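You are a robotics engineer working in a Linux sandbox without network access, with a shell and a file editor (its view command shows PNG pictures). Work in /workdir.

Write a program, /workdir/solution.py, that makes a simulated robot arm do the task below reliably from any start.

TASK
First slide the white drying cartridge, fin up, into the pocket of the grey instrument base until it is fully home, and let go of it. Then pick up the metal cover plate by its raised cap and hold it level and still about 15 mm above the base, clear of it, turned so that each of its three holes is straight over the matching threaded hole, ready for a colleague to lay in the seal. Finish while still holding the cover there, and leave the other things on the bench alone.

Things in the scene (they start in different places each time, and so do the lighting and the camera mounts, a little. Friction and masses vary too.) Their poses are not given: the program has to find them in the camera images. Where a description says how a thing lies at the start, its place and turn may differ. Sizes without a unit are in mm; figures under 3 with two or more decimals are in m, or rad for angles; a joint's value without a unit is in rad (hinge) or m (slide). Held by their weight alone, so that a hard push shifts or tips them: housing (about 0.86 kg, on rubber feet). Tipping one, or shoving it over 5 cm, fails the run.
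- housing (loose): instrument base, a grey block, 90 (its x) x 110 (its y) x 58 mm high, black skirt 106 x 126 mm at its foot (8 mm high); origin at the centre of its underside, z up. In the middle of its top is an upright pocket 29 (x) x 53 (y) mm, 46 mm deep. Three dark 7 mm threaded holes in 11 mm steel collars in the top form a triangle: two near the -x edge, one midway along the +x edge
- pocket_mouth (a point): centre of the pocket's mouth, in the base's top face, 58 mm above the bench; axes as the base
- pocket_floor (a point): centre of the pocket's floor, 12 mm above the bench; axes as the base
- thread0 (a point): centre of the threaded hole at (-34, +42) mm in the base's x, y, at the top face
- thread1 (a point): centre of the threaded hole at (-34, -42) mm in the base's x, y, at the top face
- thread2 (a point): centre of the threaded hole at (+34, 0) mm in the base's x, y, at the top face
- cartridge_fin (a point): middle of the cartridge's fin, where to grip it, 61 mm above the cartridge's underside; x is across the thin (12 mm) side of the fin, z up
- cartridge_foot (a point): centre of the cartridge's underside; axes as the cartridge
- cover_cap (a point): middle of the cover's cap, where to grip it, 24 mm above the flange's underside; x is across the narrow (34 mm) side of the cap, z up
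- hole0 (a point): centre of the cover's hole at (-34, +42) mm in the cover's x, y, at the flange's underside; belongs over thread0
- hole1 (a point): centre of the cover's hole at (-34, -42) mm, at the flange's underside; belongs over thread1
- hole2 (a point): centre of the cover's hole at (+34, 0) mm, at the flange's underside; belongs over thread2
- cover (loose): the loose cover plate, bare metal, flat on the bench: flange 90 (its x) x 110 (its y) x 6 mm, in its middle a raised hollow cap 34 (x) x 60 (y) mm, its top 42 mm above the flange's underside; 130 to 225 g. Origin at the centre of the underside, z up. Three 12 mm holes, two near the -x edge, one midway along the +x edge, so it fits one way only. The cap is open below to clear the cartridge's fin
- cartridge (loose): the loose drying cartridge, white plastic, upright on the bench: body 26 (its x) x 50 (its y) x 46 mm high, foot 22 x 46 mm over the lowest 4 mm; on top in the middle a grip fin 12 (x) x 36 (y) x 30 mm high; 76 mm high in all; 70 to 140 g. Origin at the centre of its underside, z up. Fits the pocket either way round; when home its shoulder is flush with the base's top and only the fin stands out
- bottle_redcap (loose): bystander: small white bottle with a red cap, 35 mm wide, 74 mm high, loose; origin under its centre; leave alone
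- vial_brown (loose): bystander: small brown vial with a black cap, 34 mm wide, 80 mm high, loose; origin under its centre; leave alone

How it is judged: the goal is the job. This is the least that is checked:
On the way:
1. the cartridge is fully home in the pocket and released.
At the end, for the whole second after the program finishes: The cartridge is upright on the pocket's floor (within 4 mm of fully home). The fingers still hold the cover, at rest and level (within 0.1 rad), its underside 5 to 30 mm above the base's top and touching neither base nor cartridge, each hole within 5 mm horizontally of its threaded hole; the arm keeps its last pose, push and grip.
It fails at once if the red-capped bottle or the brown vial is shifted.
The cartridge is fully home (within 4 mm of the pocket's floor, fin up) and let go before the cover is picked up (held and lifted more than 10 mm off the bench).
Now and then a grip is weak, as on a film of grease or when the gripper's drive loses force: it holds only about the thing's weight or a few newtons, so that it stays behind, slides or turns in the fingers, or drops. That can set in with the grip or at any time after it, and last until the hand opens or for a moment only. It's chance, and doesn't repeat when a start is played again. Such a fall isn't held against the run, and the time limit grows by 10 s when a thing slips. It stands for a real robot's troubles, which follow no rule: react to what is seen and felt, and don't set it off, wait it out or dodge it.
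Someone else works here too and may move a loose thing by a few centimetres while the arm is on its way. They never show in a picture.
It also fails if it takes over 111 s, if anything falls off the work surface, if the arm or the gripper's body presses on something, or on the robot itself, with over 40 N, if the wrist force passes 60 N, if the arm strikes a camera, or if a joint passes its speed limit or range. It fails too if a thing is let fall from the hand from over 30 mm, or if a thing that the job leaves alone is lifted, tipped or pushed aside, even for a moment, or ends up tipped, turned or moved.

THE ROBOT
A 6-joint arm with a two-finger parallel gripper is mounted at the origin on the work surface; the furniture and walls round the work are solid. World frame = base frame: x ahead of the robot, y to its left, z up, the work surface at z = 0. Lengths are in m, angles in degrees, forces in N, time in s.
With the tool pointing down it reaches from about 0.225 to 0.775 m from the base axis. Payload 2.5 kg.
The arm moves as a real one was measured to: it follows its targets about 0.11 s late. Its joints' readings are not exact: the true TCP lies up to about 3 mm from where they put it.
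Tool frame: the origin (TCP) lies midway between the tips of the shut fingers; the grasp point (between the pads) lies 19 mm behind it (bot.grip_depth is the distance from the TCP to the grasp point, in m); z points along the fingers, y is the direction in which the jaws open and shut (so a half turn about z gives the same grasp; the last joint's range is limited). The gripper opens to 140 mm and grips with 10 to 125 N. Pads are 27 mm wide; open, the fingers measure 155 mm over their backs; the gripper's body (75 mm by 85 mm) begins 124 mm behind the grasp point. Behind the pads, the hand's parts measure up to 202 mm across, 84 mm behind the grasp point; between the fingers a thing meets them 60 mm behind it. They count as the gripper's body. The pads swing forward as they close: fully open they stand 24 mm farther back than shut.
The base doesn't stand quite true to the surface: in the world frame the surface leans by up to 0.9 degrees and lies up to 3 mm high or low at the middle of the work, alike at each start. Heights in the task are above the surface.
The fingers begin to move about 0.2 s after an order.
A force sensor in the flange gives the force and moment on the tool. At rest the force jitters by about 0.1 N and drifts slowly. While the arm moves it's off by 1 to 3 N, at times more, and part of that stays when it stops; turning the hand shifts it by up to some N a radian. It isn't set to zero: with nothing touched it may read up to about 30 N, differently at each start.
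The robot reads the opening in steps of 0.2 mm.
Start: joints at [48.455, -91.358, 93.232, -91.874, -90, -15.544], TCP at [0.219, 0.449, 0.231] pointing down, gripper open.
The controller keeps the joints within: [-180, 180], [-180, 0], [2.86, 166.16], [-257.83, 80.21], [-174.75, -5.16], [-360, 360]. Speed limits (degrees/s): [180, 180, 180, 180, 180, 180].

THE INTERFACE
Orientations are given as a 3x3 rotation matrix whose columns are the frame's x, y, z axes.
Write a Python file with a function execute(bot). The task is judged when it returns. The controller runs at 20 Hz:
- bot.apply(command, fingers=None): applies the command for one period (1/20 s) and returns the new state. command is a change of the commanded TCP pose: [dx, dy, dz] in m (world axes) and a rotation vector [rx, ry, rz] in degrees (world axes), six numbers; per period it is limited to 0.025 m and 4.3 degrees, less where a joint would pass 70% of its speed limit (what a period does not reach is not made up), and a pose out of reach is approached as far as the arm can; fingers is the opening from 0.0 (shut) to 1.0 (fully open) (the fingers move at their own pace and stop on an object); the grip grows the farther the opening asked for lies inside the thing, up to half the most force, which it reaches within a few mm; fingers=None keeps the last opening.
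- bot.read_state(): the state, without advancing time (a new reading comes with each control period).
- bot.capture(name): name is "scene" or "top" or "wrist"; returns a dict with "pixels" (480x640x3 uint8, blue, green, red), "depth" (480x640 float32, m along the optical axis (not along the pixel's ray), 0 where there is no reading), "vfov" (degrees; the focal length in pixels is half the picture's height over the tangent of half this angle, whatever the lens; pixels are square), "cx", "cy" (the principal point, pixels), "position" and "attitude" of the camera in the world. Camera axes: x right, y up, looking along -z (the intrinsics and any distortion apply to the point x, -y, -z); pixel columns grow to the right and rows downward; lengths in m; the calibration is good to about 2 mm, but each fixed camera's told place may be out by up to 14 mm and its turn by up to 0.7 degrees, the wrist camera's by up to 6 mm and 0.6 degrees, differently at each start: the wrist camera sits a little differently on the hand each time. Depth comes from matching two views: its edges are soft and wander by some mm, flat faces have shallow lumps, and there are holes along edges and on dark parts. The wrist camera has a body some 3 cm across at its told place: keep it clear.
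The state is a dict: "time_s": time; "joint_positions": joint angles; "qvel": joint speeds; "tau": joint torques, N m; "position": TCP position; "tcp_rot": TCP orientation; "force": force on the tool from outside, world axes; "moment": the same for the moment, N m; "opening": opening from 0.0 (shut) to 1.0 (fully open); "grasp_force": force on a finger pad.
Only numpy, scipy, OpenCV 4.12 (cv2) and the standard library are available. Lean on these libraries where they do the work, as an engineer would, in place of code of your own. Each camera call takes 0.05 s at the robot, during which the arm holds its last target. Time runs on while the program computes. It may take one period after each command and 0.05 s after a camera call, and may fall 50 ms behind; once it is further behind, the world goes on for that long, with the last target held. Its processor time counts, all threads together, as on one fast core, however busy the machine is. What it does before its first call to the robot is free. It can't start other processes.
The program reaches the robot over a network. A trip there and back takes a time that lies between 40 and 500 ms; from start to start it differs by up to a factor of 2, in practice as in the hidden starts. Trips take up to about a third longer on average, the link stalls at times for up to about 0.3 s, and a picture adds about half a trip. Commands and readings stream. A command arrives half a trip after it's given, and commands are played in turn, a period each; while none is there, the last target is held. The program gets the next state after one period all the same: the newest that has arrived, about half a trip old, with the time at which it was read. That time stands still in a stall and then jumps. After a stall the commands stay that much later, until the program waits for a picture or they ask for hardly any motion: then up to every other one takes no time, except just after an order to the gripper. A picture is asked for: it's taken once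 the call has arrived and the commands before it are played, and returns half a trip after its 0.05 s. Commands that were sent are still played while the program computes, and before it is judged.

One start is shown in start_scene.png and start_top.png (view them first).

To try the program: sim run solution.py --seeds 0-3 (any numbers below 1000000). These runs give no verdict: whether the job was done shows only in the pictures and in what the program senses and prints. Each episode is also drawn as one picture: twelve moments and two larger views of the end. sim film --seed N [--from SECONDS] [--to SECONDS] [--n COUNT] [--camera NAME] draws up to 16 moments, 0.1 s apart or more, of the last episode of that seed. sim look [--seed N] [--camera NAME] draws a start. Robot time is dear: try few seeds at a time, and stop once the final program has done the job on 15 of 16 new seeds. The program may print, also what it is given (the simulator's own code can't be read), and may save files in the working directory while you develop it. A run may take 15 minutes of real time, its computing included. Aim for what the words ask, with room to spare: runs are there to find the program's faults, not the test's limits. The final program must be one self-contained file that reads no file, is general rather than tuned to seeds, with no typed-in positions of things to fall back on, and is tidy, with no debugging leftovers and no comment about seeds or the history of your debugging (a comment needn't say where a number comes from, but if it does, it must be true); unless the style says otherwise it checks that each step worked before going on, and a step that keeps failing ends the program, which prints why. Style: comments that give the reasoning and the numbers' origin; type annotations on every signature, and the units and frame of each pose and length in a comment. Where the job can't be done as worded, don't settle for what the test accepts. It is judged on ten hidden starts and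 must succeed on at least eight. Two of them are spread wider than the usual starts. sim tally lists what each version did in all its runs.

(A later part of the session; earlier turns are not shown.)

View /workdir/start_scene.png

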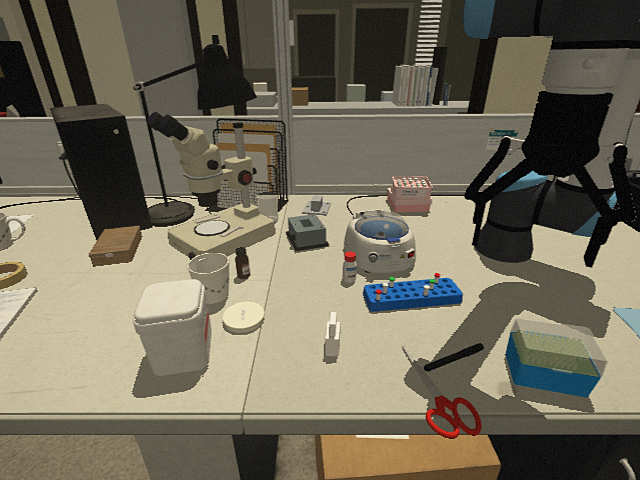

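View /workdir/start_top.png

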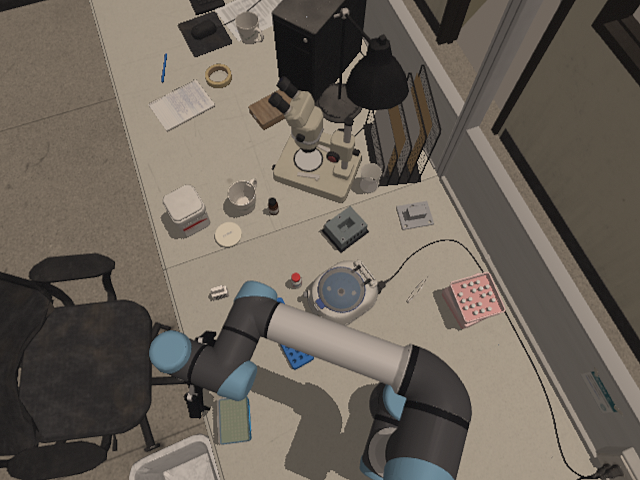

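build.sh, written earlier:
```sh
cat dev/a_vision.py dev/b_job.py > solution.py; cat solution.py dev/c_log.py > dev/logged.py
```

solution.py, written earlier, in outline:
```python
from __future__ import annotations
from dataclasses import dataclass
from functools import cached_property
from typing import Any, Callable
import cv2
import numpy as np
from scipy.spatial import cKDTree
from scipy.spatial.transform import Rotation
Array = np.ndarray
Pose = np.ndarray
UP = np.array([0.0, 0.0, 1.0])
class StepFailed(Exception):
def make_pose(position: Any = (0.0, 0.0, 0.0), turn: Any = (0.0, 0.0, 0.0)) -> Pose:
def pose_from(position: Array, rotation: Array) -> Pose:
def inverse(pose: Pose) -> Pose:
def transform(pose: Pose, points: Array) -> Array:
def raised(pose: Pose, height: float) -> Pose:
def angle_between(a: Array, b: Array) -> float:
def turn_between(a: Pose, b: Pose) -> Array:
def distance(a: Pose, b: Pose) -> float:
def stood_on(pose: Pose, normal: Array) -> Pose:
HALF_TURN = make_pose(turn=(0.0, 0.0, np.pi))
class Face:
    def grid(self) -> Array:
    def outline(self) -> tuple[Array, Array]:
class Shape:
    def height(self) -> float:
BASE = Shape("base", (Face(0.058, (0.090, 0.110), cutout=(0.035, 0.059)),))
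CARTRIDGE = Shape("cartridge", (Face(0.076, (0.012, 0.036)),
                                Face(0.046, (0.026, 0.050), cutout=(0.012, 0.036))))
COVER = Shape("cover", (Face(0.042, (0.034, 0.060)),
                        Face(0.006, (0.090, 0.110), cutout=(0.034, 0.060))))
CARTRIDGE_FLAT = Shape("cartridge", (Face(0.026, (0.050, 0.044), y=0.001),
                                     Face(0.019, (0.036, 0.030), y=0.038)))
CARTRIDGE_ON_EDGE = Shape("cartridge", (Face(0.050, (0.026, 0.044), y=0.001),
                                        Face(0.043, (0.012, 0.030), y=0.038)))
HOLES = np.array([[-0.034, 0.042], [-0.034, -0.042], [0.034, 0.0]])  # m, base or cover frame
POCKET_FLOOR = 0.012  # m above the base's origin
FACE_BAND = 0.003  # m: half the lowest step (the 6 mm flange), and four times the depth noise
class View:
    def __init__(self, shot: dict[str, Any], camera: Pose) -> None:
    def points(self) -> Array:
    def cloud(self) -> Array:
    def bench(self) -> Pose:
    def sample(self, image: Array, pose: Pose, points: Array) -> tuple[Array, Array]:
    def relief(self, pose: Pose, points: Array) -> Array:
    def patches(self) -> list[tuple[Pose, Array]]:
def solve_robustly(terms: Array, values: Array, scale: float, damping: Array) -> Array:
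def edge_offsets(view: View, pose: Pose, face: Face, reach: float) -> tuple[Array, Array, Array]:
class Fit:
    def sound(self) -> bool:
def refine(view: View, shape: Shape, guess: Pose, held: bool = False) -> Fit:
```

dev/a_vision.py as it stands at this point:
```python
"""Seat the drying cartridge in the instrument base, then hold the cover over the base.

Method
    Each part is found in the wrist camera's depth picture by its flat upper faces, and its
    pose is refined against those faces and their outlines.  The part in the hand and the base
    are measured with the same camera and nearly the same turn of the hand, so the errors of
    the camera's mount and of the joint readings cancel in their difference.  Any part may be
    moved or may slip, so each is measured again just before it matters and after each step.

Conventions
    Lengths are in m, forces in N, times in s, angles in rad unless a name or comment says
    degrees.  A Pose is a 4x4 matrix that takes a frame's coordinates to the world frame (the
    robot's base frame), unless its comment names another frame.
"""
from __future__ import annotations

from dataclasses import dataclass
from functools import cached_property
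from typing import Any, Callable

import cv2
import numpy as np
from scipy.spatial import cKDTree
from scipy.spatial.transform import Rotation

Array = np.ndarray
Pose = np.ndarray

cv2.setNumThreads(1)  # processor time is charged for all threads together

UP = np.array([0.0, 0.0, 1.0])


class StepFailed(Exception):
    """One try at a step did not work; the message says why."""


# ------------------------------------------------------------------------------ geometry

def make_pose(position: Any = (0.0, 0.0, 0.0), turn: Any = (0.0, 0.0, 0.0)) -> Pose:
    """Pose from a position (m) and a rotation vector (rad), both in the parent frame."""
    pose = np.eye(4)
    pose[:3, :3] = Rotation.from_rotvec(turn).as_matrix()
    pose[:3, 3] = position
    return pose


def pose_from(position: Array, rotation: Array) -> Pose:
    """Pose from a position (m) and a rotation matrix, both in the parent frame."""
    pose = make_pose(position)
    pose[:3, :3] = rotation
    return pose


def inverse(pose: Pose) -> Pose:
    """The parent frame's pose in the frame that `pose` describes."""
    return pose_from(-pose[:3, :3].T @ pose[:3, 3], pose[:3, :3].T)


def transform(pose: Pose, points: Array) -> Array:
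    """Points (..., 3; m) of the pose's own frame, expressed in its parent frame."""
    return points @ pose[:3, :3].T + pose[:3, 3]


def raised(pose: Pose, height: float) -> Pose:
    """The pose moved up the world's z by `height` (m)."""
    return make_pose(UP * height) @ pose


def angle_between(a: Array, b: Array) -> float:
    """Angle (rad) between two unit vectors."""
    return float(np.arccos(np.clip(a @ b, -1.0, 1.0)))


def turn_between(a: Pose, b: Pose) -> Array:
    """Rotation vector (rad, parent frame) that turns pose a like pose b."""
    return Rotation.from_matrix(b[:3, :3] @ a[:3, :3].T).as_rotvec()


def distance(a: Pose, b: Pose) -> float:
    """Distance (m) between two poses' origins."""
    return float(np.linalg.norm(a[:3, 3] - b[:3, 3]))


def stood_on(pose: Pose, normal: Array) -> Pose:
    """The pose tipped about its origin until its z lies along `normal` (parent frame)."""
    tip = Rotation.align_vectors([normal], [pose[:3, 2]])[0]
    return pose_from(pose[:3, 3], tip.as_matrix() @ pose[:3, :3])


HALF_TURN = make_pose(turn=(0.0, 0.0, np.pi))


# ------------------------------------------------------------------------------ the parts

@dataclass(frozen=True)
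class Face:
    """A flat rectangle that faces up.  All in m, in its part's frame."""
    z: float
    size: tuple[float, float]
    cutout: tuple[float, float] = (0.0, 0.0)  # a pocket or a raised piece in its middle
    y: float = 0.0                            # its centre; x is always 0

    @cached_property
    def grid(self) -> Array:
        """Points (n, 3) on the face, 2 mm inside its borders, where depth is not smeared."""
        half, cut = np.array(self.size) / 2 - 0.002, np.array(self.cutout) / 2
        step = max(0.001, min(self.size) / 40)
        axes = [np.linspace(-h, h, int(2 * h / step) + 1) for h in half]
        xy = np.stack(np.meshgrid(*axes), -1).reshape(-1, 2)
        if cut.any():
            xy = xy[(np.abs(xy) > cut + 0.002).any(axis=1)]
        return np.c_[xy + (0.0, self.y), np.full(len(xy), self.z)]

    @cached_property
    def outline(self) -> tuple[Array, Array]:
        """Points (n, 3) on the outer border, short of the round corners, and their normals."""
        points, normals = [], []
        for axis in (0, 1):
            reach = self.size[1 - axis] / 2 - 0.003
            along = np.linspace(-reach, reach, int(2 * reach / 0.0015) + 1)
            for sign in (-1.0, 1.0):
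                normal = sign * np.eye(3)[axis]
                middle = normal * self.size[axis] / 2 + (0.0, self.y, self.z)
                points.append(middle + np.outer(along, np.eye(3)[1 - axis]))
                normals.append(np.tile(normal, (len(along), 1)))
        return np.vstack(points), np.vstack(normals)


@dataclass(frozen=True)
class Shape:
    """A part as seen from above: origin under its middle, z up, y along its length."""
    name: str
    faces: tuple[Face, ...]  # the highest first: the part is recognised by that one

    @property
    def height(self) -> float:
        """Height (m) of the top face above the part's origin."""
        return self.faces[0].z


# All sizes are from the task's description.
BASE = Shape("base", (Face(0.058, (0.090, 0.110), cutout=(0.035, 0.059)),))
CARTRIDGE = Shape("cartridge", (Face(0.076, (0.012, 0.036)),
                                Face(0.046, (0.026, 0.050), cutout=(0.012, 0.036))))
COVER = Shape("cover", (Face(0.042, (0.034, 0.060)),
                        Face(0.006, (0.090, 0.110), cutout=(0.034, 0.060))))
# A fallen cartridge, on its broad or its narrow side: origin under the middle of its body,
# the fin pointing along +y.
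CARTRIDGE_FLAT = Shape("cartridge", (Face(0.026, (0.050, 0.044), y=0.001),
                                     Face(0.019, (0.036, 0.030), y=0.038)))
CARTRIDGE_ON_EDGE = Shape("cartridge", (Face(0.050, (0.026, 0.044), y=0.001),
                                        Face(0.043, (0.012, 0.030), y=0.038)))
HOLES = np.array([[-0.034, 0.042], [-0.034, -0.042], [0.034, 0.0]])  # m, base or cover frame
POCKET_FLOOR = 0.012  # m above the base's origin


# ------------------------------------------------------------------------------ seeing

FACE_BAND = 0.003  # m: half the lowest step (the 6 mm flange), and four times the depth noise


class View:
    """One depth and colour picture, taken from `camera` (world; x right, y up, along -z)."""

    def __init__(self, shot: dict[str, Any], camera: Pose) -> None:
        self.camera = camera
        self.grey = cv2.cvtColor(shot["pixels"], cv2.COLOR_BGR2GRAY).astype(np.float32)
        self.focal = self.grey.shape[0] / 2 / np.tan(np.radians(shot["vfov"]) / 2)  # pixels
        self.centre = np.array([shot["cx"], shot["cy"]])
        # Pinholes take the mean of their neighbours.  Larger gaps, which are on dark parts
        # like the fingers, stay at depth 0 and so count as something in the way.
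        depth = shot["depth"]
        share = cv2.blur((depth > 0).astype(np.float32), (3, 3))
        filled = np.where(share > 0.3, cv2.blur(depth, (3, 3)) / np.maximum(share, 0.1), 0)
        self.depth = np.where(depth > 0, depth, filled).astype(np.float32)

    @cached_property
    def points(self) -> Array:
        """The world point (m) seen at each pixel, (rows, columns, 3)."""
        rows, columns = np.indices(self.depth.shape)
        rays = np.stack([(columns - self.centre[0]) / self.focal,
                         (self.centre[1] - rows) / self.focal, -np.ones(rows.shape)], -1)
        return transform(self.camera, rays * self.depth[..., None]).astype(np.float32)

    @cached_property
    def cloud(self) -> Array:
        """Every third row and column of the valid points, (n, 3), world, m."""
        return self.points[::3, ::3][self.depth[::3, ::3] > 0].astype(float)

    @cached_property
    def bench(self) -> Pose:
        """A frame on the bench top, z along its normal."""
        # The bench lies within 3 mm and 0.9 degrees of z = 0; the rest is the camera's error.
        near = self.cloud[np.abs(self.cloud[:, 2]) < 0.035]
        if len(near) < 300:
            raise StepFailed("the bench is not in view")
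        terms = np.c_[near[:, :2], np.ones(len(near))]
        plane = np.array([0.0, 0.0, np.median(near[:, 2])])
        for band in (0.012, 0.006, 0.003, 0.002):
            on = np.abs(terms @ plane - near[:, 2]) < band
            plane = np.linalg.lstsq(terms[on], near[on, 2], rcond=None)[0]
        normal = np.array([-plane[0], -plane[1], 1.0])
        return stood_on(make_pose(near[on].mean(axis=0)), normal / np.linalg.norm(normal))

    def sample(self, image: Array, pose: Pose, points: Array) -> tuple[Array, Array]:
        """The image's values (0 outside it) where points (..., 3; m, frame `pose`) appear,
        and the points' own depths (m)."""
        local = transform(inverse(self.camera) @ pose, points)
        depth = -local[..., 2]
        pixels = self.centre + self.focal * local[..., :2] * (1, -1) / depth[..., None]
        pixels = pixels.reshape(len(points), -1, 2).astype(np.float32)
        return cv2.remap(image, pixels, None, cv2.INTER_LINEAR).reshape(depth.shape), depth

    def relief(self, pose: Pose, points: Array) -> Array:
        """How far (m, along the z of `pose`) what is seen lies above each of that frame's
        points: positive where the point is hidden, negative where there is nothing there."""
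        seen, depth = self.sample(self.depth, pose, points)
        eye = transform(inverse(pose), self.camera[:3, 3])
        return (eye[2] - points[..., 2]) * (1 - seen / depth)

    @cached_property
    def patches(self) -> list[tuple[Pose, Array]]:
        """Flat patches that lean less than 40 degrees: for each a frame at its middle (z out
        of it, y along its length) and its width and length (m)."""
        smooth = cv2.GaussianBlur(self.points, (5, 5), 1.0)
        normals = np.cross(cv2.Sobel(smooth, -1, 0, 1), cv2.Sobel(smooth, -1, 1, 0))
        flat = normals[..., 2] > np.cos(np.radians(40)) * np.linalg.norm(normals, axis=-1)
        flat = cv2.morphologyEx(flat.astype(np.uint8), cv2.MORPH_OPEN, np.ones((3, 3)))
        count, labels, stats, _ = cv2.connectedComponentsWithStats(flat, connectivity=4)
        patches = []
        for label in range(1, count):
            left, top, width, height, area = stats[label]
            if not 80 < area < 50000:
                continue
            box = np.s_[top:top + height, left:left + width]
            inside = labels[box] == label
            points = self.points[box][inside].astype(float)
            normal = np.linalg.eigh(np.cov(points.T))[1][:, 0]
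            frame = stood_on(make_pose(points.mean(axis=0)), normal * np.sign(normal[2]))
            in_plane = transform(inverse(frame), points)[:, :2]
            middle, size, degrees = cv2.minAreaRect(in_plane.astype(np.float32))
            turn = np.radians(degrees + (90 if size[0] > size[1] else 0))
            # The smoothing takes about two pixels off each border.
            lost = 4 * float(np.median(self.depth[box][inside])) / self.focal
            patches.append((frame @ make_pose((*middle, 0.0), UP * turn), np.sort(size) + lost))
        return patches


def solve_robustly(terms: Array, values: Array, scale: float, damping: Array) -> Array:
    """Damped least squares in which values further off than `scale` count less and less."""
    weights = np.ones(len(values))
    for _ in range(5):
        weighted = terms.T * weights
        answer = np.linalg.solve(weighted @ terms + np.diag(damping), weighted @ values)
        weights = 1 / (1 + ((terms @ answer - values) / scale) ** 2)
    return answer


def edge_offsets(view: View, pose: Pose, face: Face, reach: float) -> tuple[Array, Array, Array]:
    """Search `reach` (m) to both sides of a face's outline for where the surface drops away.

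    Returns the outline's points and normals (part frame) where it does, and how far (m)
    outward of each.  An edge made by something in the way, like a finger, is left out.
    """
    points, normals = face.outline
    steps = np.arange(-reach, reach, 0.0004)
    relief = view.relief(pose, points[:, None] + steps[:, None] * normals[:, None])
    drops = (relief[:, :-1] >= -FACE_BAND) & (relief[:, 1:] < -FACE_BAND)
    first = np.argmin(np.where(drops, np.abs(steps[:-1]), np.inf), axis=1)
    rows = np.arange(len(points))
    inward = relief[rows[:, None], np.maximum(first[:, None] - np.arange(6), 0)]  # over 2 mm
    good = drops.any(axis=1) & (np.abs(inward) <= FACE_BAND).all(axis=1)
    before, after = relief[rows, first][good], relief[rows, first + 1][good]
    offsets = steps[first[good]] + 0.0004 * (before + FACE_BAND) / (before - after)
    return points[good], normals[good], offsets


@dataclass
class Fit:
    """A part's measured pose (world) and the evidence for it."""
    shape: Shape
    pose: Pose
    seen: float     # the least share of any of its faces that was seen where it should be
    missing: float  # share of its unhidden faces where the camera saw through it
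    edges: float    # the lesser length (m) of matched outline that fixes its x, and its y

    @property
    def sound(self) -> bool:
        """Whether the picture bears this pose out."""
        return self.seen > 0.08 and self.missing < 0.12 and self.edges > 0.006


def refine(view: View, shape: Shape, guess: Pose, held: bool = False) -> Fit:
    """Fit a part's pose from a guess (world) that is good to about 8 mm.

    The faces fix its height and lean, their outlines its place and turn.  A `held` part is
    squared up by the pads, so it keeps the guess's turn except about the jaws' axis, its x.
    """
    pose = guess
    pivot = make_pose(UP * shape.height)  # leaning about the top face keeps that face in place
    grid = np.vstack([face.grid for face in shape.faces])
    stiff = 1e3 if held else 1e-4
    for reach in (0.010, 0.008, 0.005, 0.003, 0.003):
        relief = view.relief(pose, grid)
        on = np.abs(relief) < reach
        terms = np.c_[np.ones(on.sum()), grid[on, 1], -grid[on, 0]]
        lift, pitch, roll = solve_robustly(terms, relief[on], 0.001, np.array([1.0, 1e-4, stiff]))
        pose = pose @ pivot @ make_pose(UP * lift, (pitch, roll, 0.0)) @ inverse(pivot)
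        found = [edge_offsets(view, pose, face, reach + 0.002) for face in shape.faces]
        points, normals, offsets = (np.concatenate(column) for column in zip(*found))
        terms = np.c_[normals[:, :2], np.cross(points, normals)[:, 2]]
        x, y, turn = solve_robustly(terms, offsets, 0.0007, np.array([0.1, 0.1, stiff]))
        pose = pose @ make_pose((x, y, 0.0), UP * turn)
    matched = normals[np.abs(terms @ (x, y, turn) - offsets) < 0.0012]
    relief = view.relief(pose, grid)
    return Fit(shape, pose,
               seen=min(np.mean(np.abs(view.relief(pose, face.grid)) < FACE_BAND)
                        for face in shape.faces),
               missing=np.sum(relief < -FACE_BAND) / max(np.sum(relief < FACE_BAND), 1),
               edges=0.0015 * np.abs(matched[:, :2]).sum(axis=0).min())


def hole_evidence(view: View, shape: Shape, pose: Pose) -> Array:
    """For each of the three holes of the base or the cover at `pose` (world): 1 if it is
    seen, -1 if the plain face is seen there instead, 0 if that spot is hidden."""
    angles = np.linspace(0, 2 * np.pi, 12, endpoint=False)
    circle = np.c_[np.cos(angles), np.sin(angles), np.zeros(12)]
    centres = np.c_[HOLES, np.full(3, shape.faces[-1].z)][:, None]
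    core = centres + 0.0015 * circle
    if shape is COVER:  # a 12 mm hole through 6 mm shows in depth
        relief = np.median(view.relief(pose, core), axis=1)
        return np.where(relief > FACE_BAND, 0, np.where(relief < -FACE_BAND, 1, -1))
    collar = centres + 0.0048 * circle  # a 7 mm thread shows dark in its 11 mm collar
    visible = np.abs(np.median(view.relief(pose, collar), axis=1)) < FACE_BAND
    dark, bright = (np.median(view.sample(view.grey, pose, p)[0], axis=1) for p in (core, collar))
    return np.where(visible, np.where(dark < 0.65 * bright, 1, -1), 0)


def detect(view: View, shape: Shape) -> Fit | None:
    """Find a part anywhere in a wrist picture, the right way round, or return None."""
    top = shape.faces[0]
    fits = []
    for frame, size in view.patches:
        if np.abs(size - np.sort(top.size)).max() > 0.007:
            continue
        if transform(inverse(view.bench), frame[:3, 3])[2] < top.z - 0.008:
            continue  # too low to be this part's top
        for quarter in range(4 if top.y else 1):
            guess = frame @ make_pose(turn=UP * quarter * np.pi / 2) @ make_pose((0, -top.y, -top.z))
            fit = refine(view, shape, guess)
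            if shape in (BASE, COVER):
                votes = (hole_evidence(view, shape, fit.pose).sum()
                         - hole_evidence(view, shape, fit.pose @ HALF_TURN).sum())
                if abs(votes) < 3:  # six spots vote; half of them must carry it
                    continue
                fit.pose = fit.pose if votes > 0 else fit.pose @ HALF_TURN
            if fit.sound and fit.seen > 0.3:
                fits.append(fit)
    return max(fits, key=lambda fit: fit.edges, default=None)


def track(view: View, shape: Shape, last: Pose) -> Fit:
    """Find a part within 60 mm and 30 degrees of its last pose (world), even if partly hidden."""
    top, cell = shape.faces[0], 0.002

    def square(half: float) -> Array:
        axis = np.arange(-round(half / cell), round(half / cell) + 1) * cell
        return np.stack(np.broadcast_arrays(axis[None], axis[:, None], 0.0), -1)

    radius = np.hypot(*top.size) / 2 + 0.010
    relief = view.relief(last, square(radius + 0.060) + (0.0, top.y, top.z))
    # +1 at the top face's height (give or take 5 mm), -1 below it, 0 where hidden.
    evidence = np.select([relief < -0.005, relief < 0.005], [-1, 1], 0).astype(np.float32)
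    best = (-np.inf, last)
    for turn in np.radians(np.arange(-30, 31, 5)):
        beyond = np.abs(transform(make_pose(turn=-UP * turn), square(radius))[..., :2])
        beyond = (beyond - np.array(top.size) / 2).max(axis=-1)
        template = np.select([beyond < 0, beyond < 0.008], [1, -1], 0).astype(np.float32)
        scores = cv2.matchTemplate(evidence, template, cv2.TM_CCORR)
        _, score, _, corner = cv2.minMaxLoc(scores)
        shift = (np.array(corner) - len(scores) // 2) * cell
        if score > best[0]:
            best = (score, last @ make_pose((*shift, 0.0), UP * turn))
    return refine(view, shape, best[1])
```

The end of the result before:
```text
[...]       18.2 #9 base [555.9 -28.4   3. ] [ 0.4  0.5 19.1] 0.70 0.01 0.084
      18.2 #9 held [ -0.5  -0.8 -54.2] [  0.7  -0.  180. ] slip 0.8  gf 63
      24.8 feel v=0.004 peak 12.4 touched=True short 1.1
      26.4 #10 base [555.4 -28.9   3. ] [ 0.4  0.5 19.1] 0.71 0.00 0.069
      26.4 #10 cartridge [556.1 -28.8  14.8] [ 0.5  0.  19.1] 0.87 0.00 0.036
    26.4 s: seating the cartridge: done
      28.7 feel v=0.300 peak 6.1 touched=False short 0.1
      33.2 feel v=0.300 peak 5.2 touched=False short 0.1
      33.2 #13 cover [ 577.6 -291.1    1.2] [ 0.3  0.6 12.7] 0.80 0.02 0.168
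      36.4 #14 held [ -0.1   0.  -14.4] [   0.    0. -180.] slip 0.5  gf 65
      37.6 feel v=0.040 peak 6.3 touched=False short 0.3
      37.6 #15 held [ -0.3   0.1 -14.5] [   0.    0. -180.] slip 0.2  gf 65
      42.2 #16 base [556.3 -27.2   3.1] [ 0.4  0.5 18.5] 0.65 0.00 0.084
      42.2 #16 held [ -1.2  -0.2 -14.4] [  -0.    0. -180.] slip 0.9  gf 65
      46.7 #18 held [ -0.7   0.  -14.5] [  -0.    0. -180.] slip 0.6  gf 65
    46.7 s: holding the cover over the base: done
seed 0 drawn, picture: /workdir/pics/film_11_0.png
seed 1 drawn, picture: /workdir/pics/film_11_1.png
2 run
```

```bash
cd /workdir/dev; cat > v.py <<'E'
import sys;sys.path.insert(0,'..')
from solution import *
import pickle
np.set_printoptions(suppress=True,precision=1,linewidth=170)
def load(tag):
    caps,log,m,tm,parts,held=pickle.load(open('../data/run_%s.pkl'%tag,'rb'))
    def view(i):
        c=caps[i][2]; return View(c,pose_from(c['position'],c['attitude'])@inverse(tm)@m)
    return caps,log,view,m,parts,held
def sheet(tag,ids,out='a',box=(100,380,190,490),s=1.3):
    caps,log,view,*_=load(tag);cols=[]
    for i in ids:
        v=view(i);Z=cv2.applyColorMap(np.clip((v.points[...,2]+.005)/.17*255,0,255).astype(np.uint8),cv2.COLORMAP_TURBO)
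        cols.append(cv2.resize(np.vstack([I[box[0]:box[1],box[2]:box[3]] for I in(caps[i][2]['pixels'],Z)]),None,fx=s,fy=s))
    cv2.imwrite('../pics/%s.png'%out,np.hstack(cols))
if __name__=='__main__': sheet(sys.argv[1],map(int,sys.argv[2:]))
E
python3 v.py 5100 9 10 14 16; python3 -c "
from v import *
caps,log,*_=load(5100)
z=np.cumsum([l[0][2] for l in log])+.23119
for k,(c,f,s) in enumerate(log):
  if 24.8<s['time_s']<27.6 or 12<s['time_s']<12.5 or 34.9<s['time_s']<36.3: print('%.2f cmd %.2f z %.2f'%(s['time_s'],z[k]*1e3,s['position'][2]*1e3),s['force'],round(s['opening']*140,1),round(s['grasp_force']))
"
```

View /workdir/pics/a.png

View /workdir/pics/film_11_0.png

```text
12.03 cmd 58.04 z 58.11 [ 10.6   6.4 -16.2] 42.0 0
12.07 cmd 58.04 z 58.07 [ 10.7   6.9 -15.9] 42.0 0
12.12 cmd 58.04 z 58.06 [ 10.9   6.4 -15.8] 42.0 0
12.16 cmd 58.04 z 58.05 [ 10.7   6.9 -15.9] 42.0 0
12.22 cmd 58.04 z 58.05 [ 10.5   7.  -15.9] 42.0 0
12.27 cmd 58.04 z 58.05 [ 10.6   6.1 -15.9] 42.0 0
12.32 cmd 58.04 z 58.05 [ 10.9   6.6 -16.1] 42.0 0
12.37 cmd 58.04 z 58.05 [ 11.1   6.6 -15.9] 42.0 0
12.43 cmd 58.04 z 58.05 [ 11.    6.9 -16.3] 42.0 0
12.47 cmd 58.04 z 58.05 [ 10.6   6.8 -15.6] 39.7 0
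24.81 cmd 72.02 z 78.51 [  2.8  10.2 -16.4] 8.8 63
24.85 cmd 72.02 z 77.68 [  3.3   9.6 -16.6] 8.8 63
24.91 cmd 72.02 z 76.52 [  2.8  10.  -16.4] 8.8 63
24.95 cmd 72.02 z 75.68 [  3.6   9.6 -16.8] 8.8 63
24.98 cmd 72.02 z 75.03 [  3.7   9.4 -16.5] 8.8 63
25.05 cmd 72.02 z 73.71 [  3.8   9.4 -16.8] 8.8 63
25.09 cmd 72.02 z 72.98 [  3.6   9.9 -17.3] 8.8 63
25.14 cmd 72.02 z 72.38 [  3.7   9.5 -16.9] 8.8 63
25.20 cmd 72.02 z 72.06 [  3.6   9.9 -17. ] 8.8 63
25.26 cmd 71.97 z 71.95 [  3.5   9.9 -17.2] 8.8 63
25.31 cmd 71.82 z 71.93 [  3.7   9.7 -16.6] 8.8 63
25.35 cmd 71.62 z 71.92 [  3.2   9.7 -17. ] 8.8 63
25.41 cmd 71.42 z 71.92 [  3.5  10.1 -17. ] 8.8 63
25.46 cmd 71.22 z 71.91 [  3.1   9.8 -17.1] 8.8 63
25.49 cmd 71.02 z 71.92 [  3.8  10.1 -17.1] 8.8 63
25.56 cmd 70.82 z 71.91 [  3.4  10.  -17.2] 8.8 63
25.60 cmd 70.62 z 71.88 [  3.5   9.5 -16.9] 8.8 63
25.65 cmd 70.42 z 71.79 [  3.7   9.7 -16.8] 8.8 63
25.69 cmd 70.22 z 71.67 [  3.5   9.8 -16.5] 8.8 63
25.74 cmd 70.02 z 71.50 [  3.8  10.  -16.4] 8.8 63
25.81 cmd 69.82 z 71.23 [  3.5   9.8 -16.3] 8.8 63
25.85 cmd 69.62 z 71.07 [  3.4   9.6 -16.4] 8.8 63
25.91 cmd 69.42 z 70.84 [  3.3   9.8 -16.3] 8.8 63
25.95 cmd 69.22 z 70.67 [  3.6   9.8 -16.1] 8.8 63
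26.00 cmd 69.02 z 70.47 [  3.7   9.8 -16. ] 8.8 63
26.06 cmd 68.82 z 70.23 [  3.4   9.6 -15.5] 8.8 63
26.11 cmd 68.62 z 70.03 [  3.9   9.5 -15.7] 8.8 63
26.16 cmd 68.42 z 69.84 [  3.7   9.2 -16.5] 8.8 63
26.21 cmd 68.22 z 69.63 [  3.5   9.3 -16.4] 8.8 63
26.26 cmd 68.07 z 69.44 [  3.6   9.5 -16.3] 8.8 63
26.31 cmd 68.02 z 69.29 [  3.2   9.9 -13.8] 8.8 63
26.36 cmd 68.33 z 69.22 [  2.7  10.2 -11.5] 8.8 63
26.40 cmd 68.97 z 69.18 [ 2.1 10.6 -9.6] 8.8 64
26.46 cmd 69.28 z 69.12 [ 1.7 10.9 -7. ] 8.8 64
26.51 cmd 69.28 z 69.07 [ 1.4 11.1 -4.9] 8.8 64
26.54 cmd 69.28 z 69.05 [ 1.4 11.5 -3.5] 8.8 64
26.61 cmd 69.28 z 69.01 [ 1.1 11.1 -1.8] 8.8 64
26.66 cmd 69.28 z 69.03 [ 1.1 11.3 -2.7] 8.8 64
26.71 cmd 69.28 z 69.10 [ 2.2 10.1 -8.4] 8.8 64
26.76 cmd 69.28 z 69.21 [  3.4   8.6 -13.7] 8.8 63
26.80 cmd 69.28 z 69.27 [  3.6   8.5 -15.3] 8.8 63
26.86 cmd 69.28 z 69.30 [  3.4   8.8 -15.6] 8.8 63
26.91 cmd 69.28 z 69.31 [  3.5   9.  -15.8] 8.8 63
26.92 cmd 69.28 z 69.31 [  3.6   8.7 -15.7] 8.8 63
26.92 cmd 69.28 z 69.31 [  3.6   8.7 -15.7] 8.8 63
26.92 cmd 69.28 z 69.31 [  3.6   8.7 -15.7] 8.8 63
26.92 cmd 69.28 z 69.31 [  3.6   8.7 -15.7] 8.8 63
27.16 cmd 69.28 z 69.31 [  3.5   8.8 -15.8] 8.8 63
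27.21 cmd 69.28 z 69.32 [  3.3   8.8 -15.8] 8.8 63
27.25 cmd 69.28 z 69.32 [  3.8   8.6 -15.9] 8.8 63
27.31 cmd 69.28 z 69.31 [  3.5   8.7 -15.7] 8.8 63
27.36 cmd 69.28 z 69.32 [  3.5   8.9 -15.7] 8.8 63
27.41 cmd 69.28 z 69.31 [  3.4   8.6 -15.3] 8.8 63
27.44 cmd 69.28 z 69.32 [  3.3   9.1 -15.6] 8.8 63
27.51 cmd 69.28 z 69.32 [  4.    9.2 -15.5] 8.8 63
27.56 cmd 69.28 z 69.31 [  3.7   8.6 -15.8] 8.8 63
35.42 cmd 16.31 z 16.41 [ -1.7   8.6 -11.4] 31.4 65
35.47 cmd 17.25 z 16.41 [ -1.8   8.2 -11.3] 31.4 65
35.52 cmd 18.87 z 16.41 [ -1.6   8.6 -11.5] 31.4 65
35.58 cmd 20.74 z 16.40 [ -1.8   8.6 -11.2] 31.4 65
35.62 cmd 22.62 z 16.41 [ -1.3   8.3 -11. ] 31.4 65
35.67 cmd 24.49 z 16.42 [ -1.3   8.1 -11.9] 31.4 65
35.73 cmd 26.37 z 16.44 [ -0.9   8.2 -13.5] 31.4 65
35.77 cmd 28.24 z 16.51 [ -1.9   8.4 -16.9] 31.4 65
35.81 cmd 29.86 z 16.73 [ -2.2   8.6 -17. ] 31.4 65
35.88 cmd 30.79 z 18.08 [ -2.7   7.9 -17.2] 31.4 65
35.92 cmd 31.05 z 19.65 [ -2.4   8.1 -16.6] 31.4 65
35.97 cmd 31.05 z 21.11 [ -1.8   8.3 -16.4] 31.4 65
36.02 cmd 31.05 z 22.95 [ -2.2   8.  -16.1] 31.4 65
36.08 cmd 31.05 z 25.13 [ -1.7   8.5 -16.7] 31.4 65
36.11 cmd 31.05 z 26.36 [ -2.    8.5 -16.9] 31.4 65
36.17 cmd 31.05 z 28.34 [ -1.4   8.5 -16.3] 31.4 65
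36.23 cmd 31.05 z 29.75 [ -1.2   8.8 -16.9] 31.4 65
36.27 cmd 31.05 z 30.38 [ -2.    8.5 -17. ] 31.4 65
```

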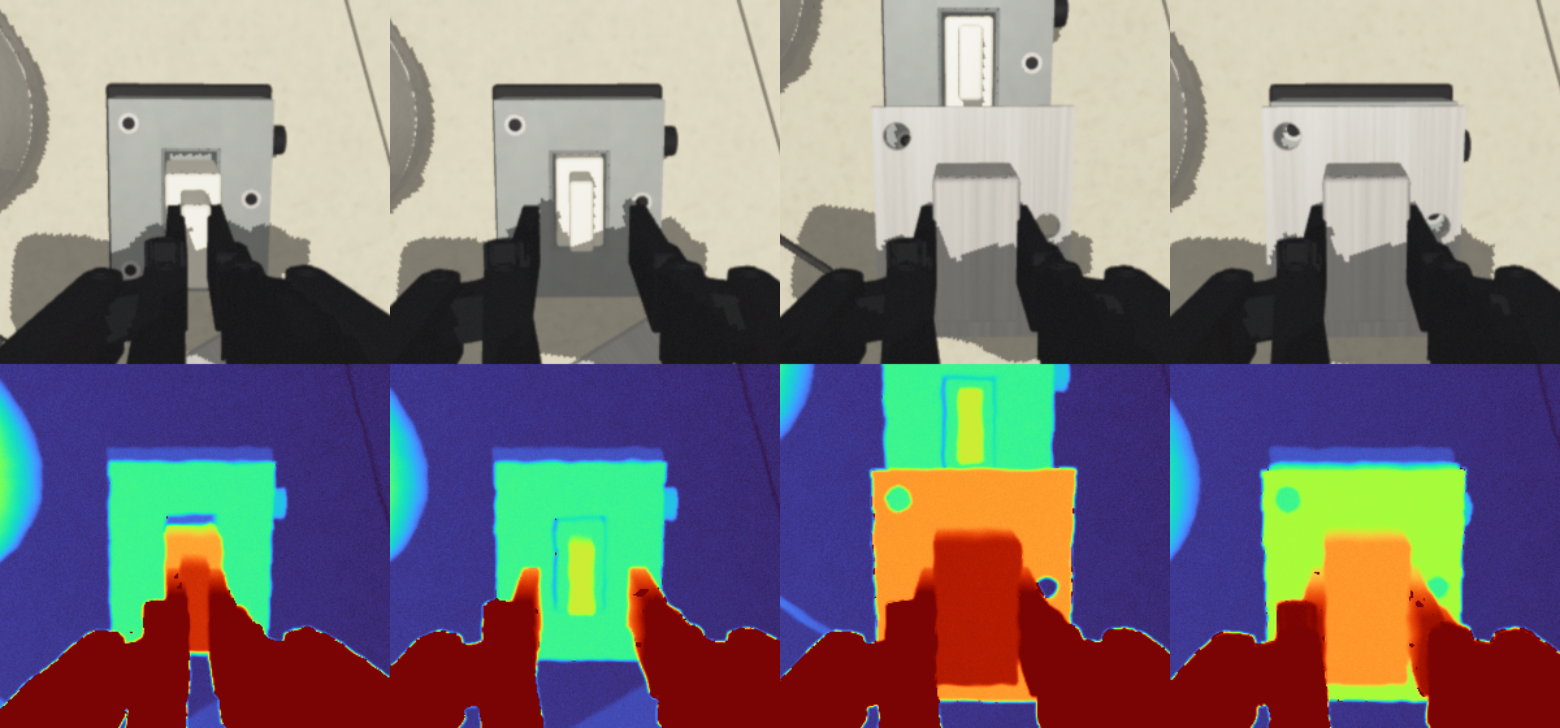

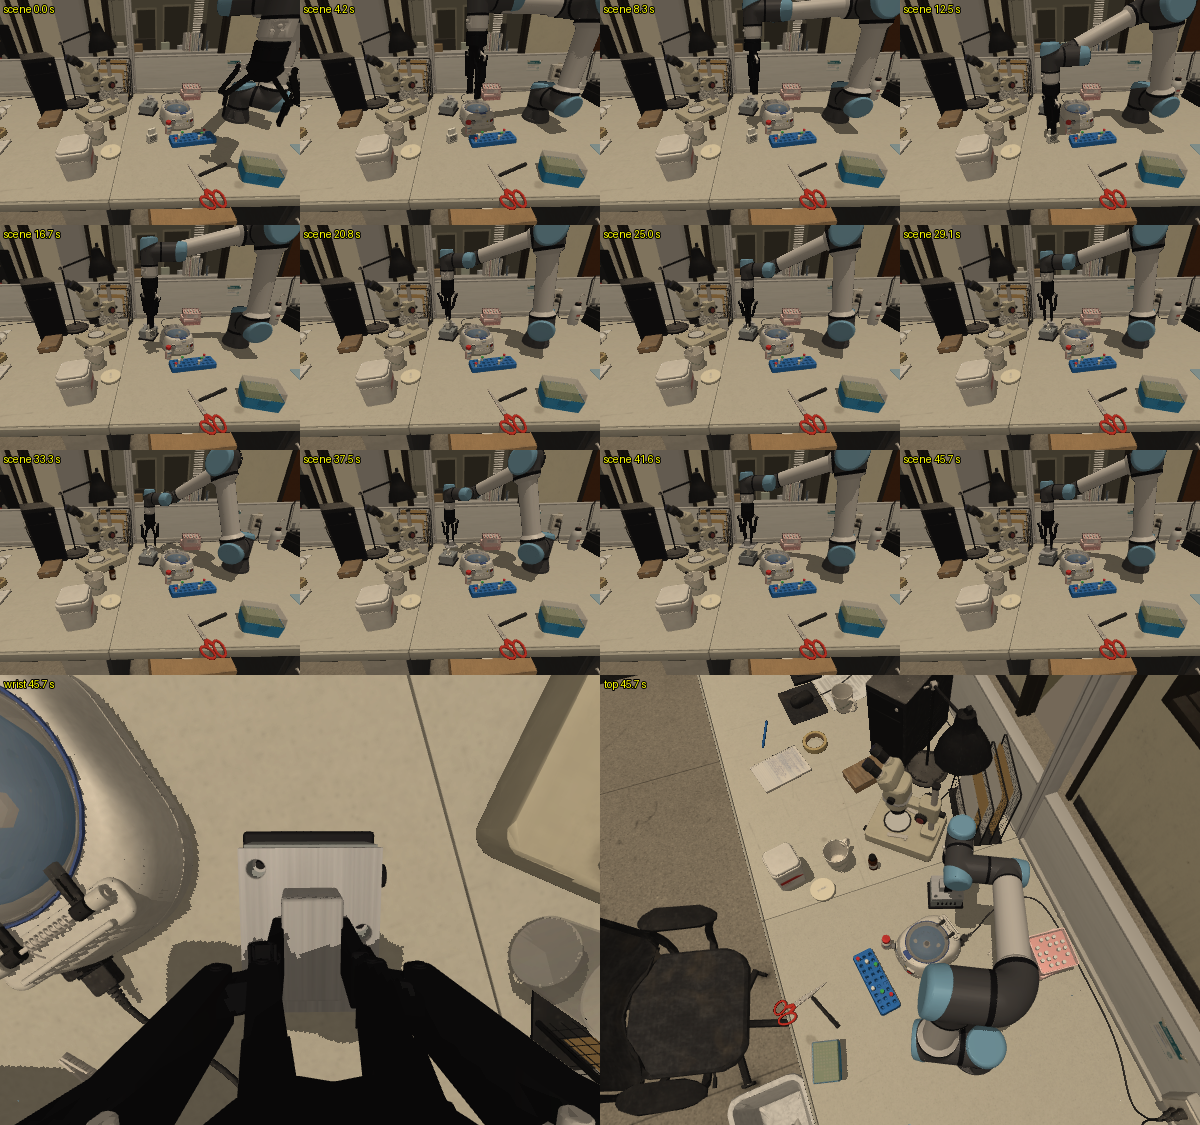

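```bash
cd /workdir; python3 - <<'E'
s=open('dev/a_vision.py').read()
s=s.replace('''    y: float = 0.0                            # its centre; x is always 0
''','''    y: float = 0.0                            # its centre; x is always 0
    corner: float = 0.003                     # this much of each corner may be rounded off
''').replace("reach = self.size[1 - axis] / 2 - 0.003","reach = self.size[1 - axis] / 2 - self.corner")
s=s.replace('''# A fallen cartridge''','''# All that shows of the base when the cover is over it: one end of its skirt.
SKIRT = Shape("skirt", (Face(0.008, (0.106, 0.126), cutout=(0.090, 0.110), corner=0.001),))
# A fallen cartridge''')
open('dev/a_vision.py','w').write(s)
E
sh build.sh; cd dev; python3 -c "
from v import *
for tag,ids in ((5100,(15,16)),(1236,(17,18))):
  caps,log,view,m,parts,held=load(tag)
  for i in ids:
    v=view(i)
    for d in ((0,0),(.004,0),(0,.004),(.008,0),(-.015,0),(0,.015),(0,-.015),(.015,.015)):
      g=parts['base']@make_pose((*d,0))
      f=refine(v,SKIRT,g,True); print(tag,i,d,(inverse(parts['base'])@f.pose)[:3,3]*1e3,'%.2f %.2f %.4f'%(f.seen,f.missing,f.edges))
"
```

```text
5100 15 (0, 0) [0.4 0.5 1. ] 0.24 0.00 0.0105
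5100 15 (0.004, 0) [0.4 0.5 1. ] 0.24 0.00 0.0105
5100 15 (0, 0.004) [0.4 0.4 1.5] 0.24 0.00 0.0105
5100 15 (0.008, 0) [0.4 0.5 0.1] 0.24 0.00 0.0105
5100 15 (-0.015, 0) [-13.9   1.4  -5. ] 0.23 0.29 0.0045
5100 15 (0, 0.015) [-5.4 14.  -3.4] 0.30 0.00 0.0000
5100 15 (0, -0.015) [ -0.  -14.    0.4] 0.00 0.50 0.0000
5100 15 (0.015, 0.015) [21.1 14.2 -5.6] 0.37 0.10 0.0000
5100 16 (0, 0) [0.9 0.5 0.3] 0.24 0.00 0.0120
5100 16 (0.004, 0) [0.9 0.5 0.4] 0.24 0.00 0.0120
5100 16 (0, 0.004) [0.9 0.4 1. ] 0.24 0.00 0.0120
5100 16 (0.008, 0) [0.9 0.5 0.3] 0.24 0.00 0.0120
5100 16 (-0.015, 0) [-6.1  1.6 -5.7] 0.22 0.12 0.0150
5100 16 (0, 0.015) [-8.  14.9 -3.8] 0.33 0.18 0.0000
5100 16 (0, -0.015) [  0. -15.  -0.] 0.00 0.00 0.0000
5100 16 (0.015, 0.015) [15.  15.  -8.2] 0.40 0.00 0.0000
1236 17 (0, 0) [-1.1 -1.2  0.8] 0.25 0.00 0.0060
1236 17 (0.004, 0) [-1.1 -1.2  1. ] 0.25 0.00 0.0060
1236 17 (0, 0.004) [ 3.9  6.7 -0.3] 0.00 1.00 0.0015
1236 17 (0.008, 0) [-1.1 -1.2  0.8] 0.25 0.00 0.0060
1236 17 (-0.015, 0) [-15.2  -1.3   0.6] 0.21 0.19 0.0000
1236 17 (0, 0.015) [ 0. 15. -0.] 0.00 0.00 0.0000
1236 17 (0, -0.015) [  6.7 -14.   -5.4] 0.30 0.00 0.0000
1236 17 (0.015, 0.015) [16.7 12.2 -8.2] 0.13 0.00 0.0000
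1236 18 (0, 0) [-1.1 -1.1  0.4] 0.25 0.00 0.0105
1236 18 (0.004, 0) [-1.1 -1.1  0.4] 0.25 0.00 0.0090
1236 18 (0, 0.004) [-1.1 -1.   0.7] 0.25 0.00 0.0090
1236 18 (0.008, 0) [-1.1 -1.7 -4.1] 0.25 0.00 0.0120
1236 18 (-0.015, 0) [-18.8  -2.1  -6. ] 0.33 0.31 0.0045
1236 18 (0, 0.015) [ 0. 15. -0.] 0.00 0.00 0.0000
1236 18 (0, -0.015) [ -8.1 -13.9  -1.6] 0.29 0.00 0.0000
1236 18 (0.015, 0.015) [15.  15.  -8.4] 0.22 0.00 0.0000
```

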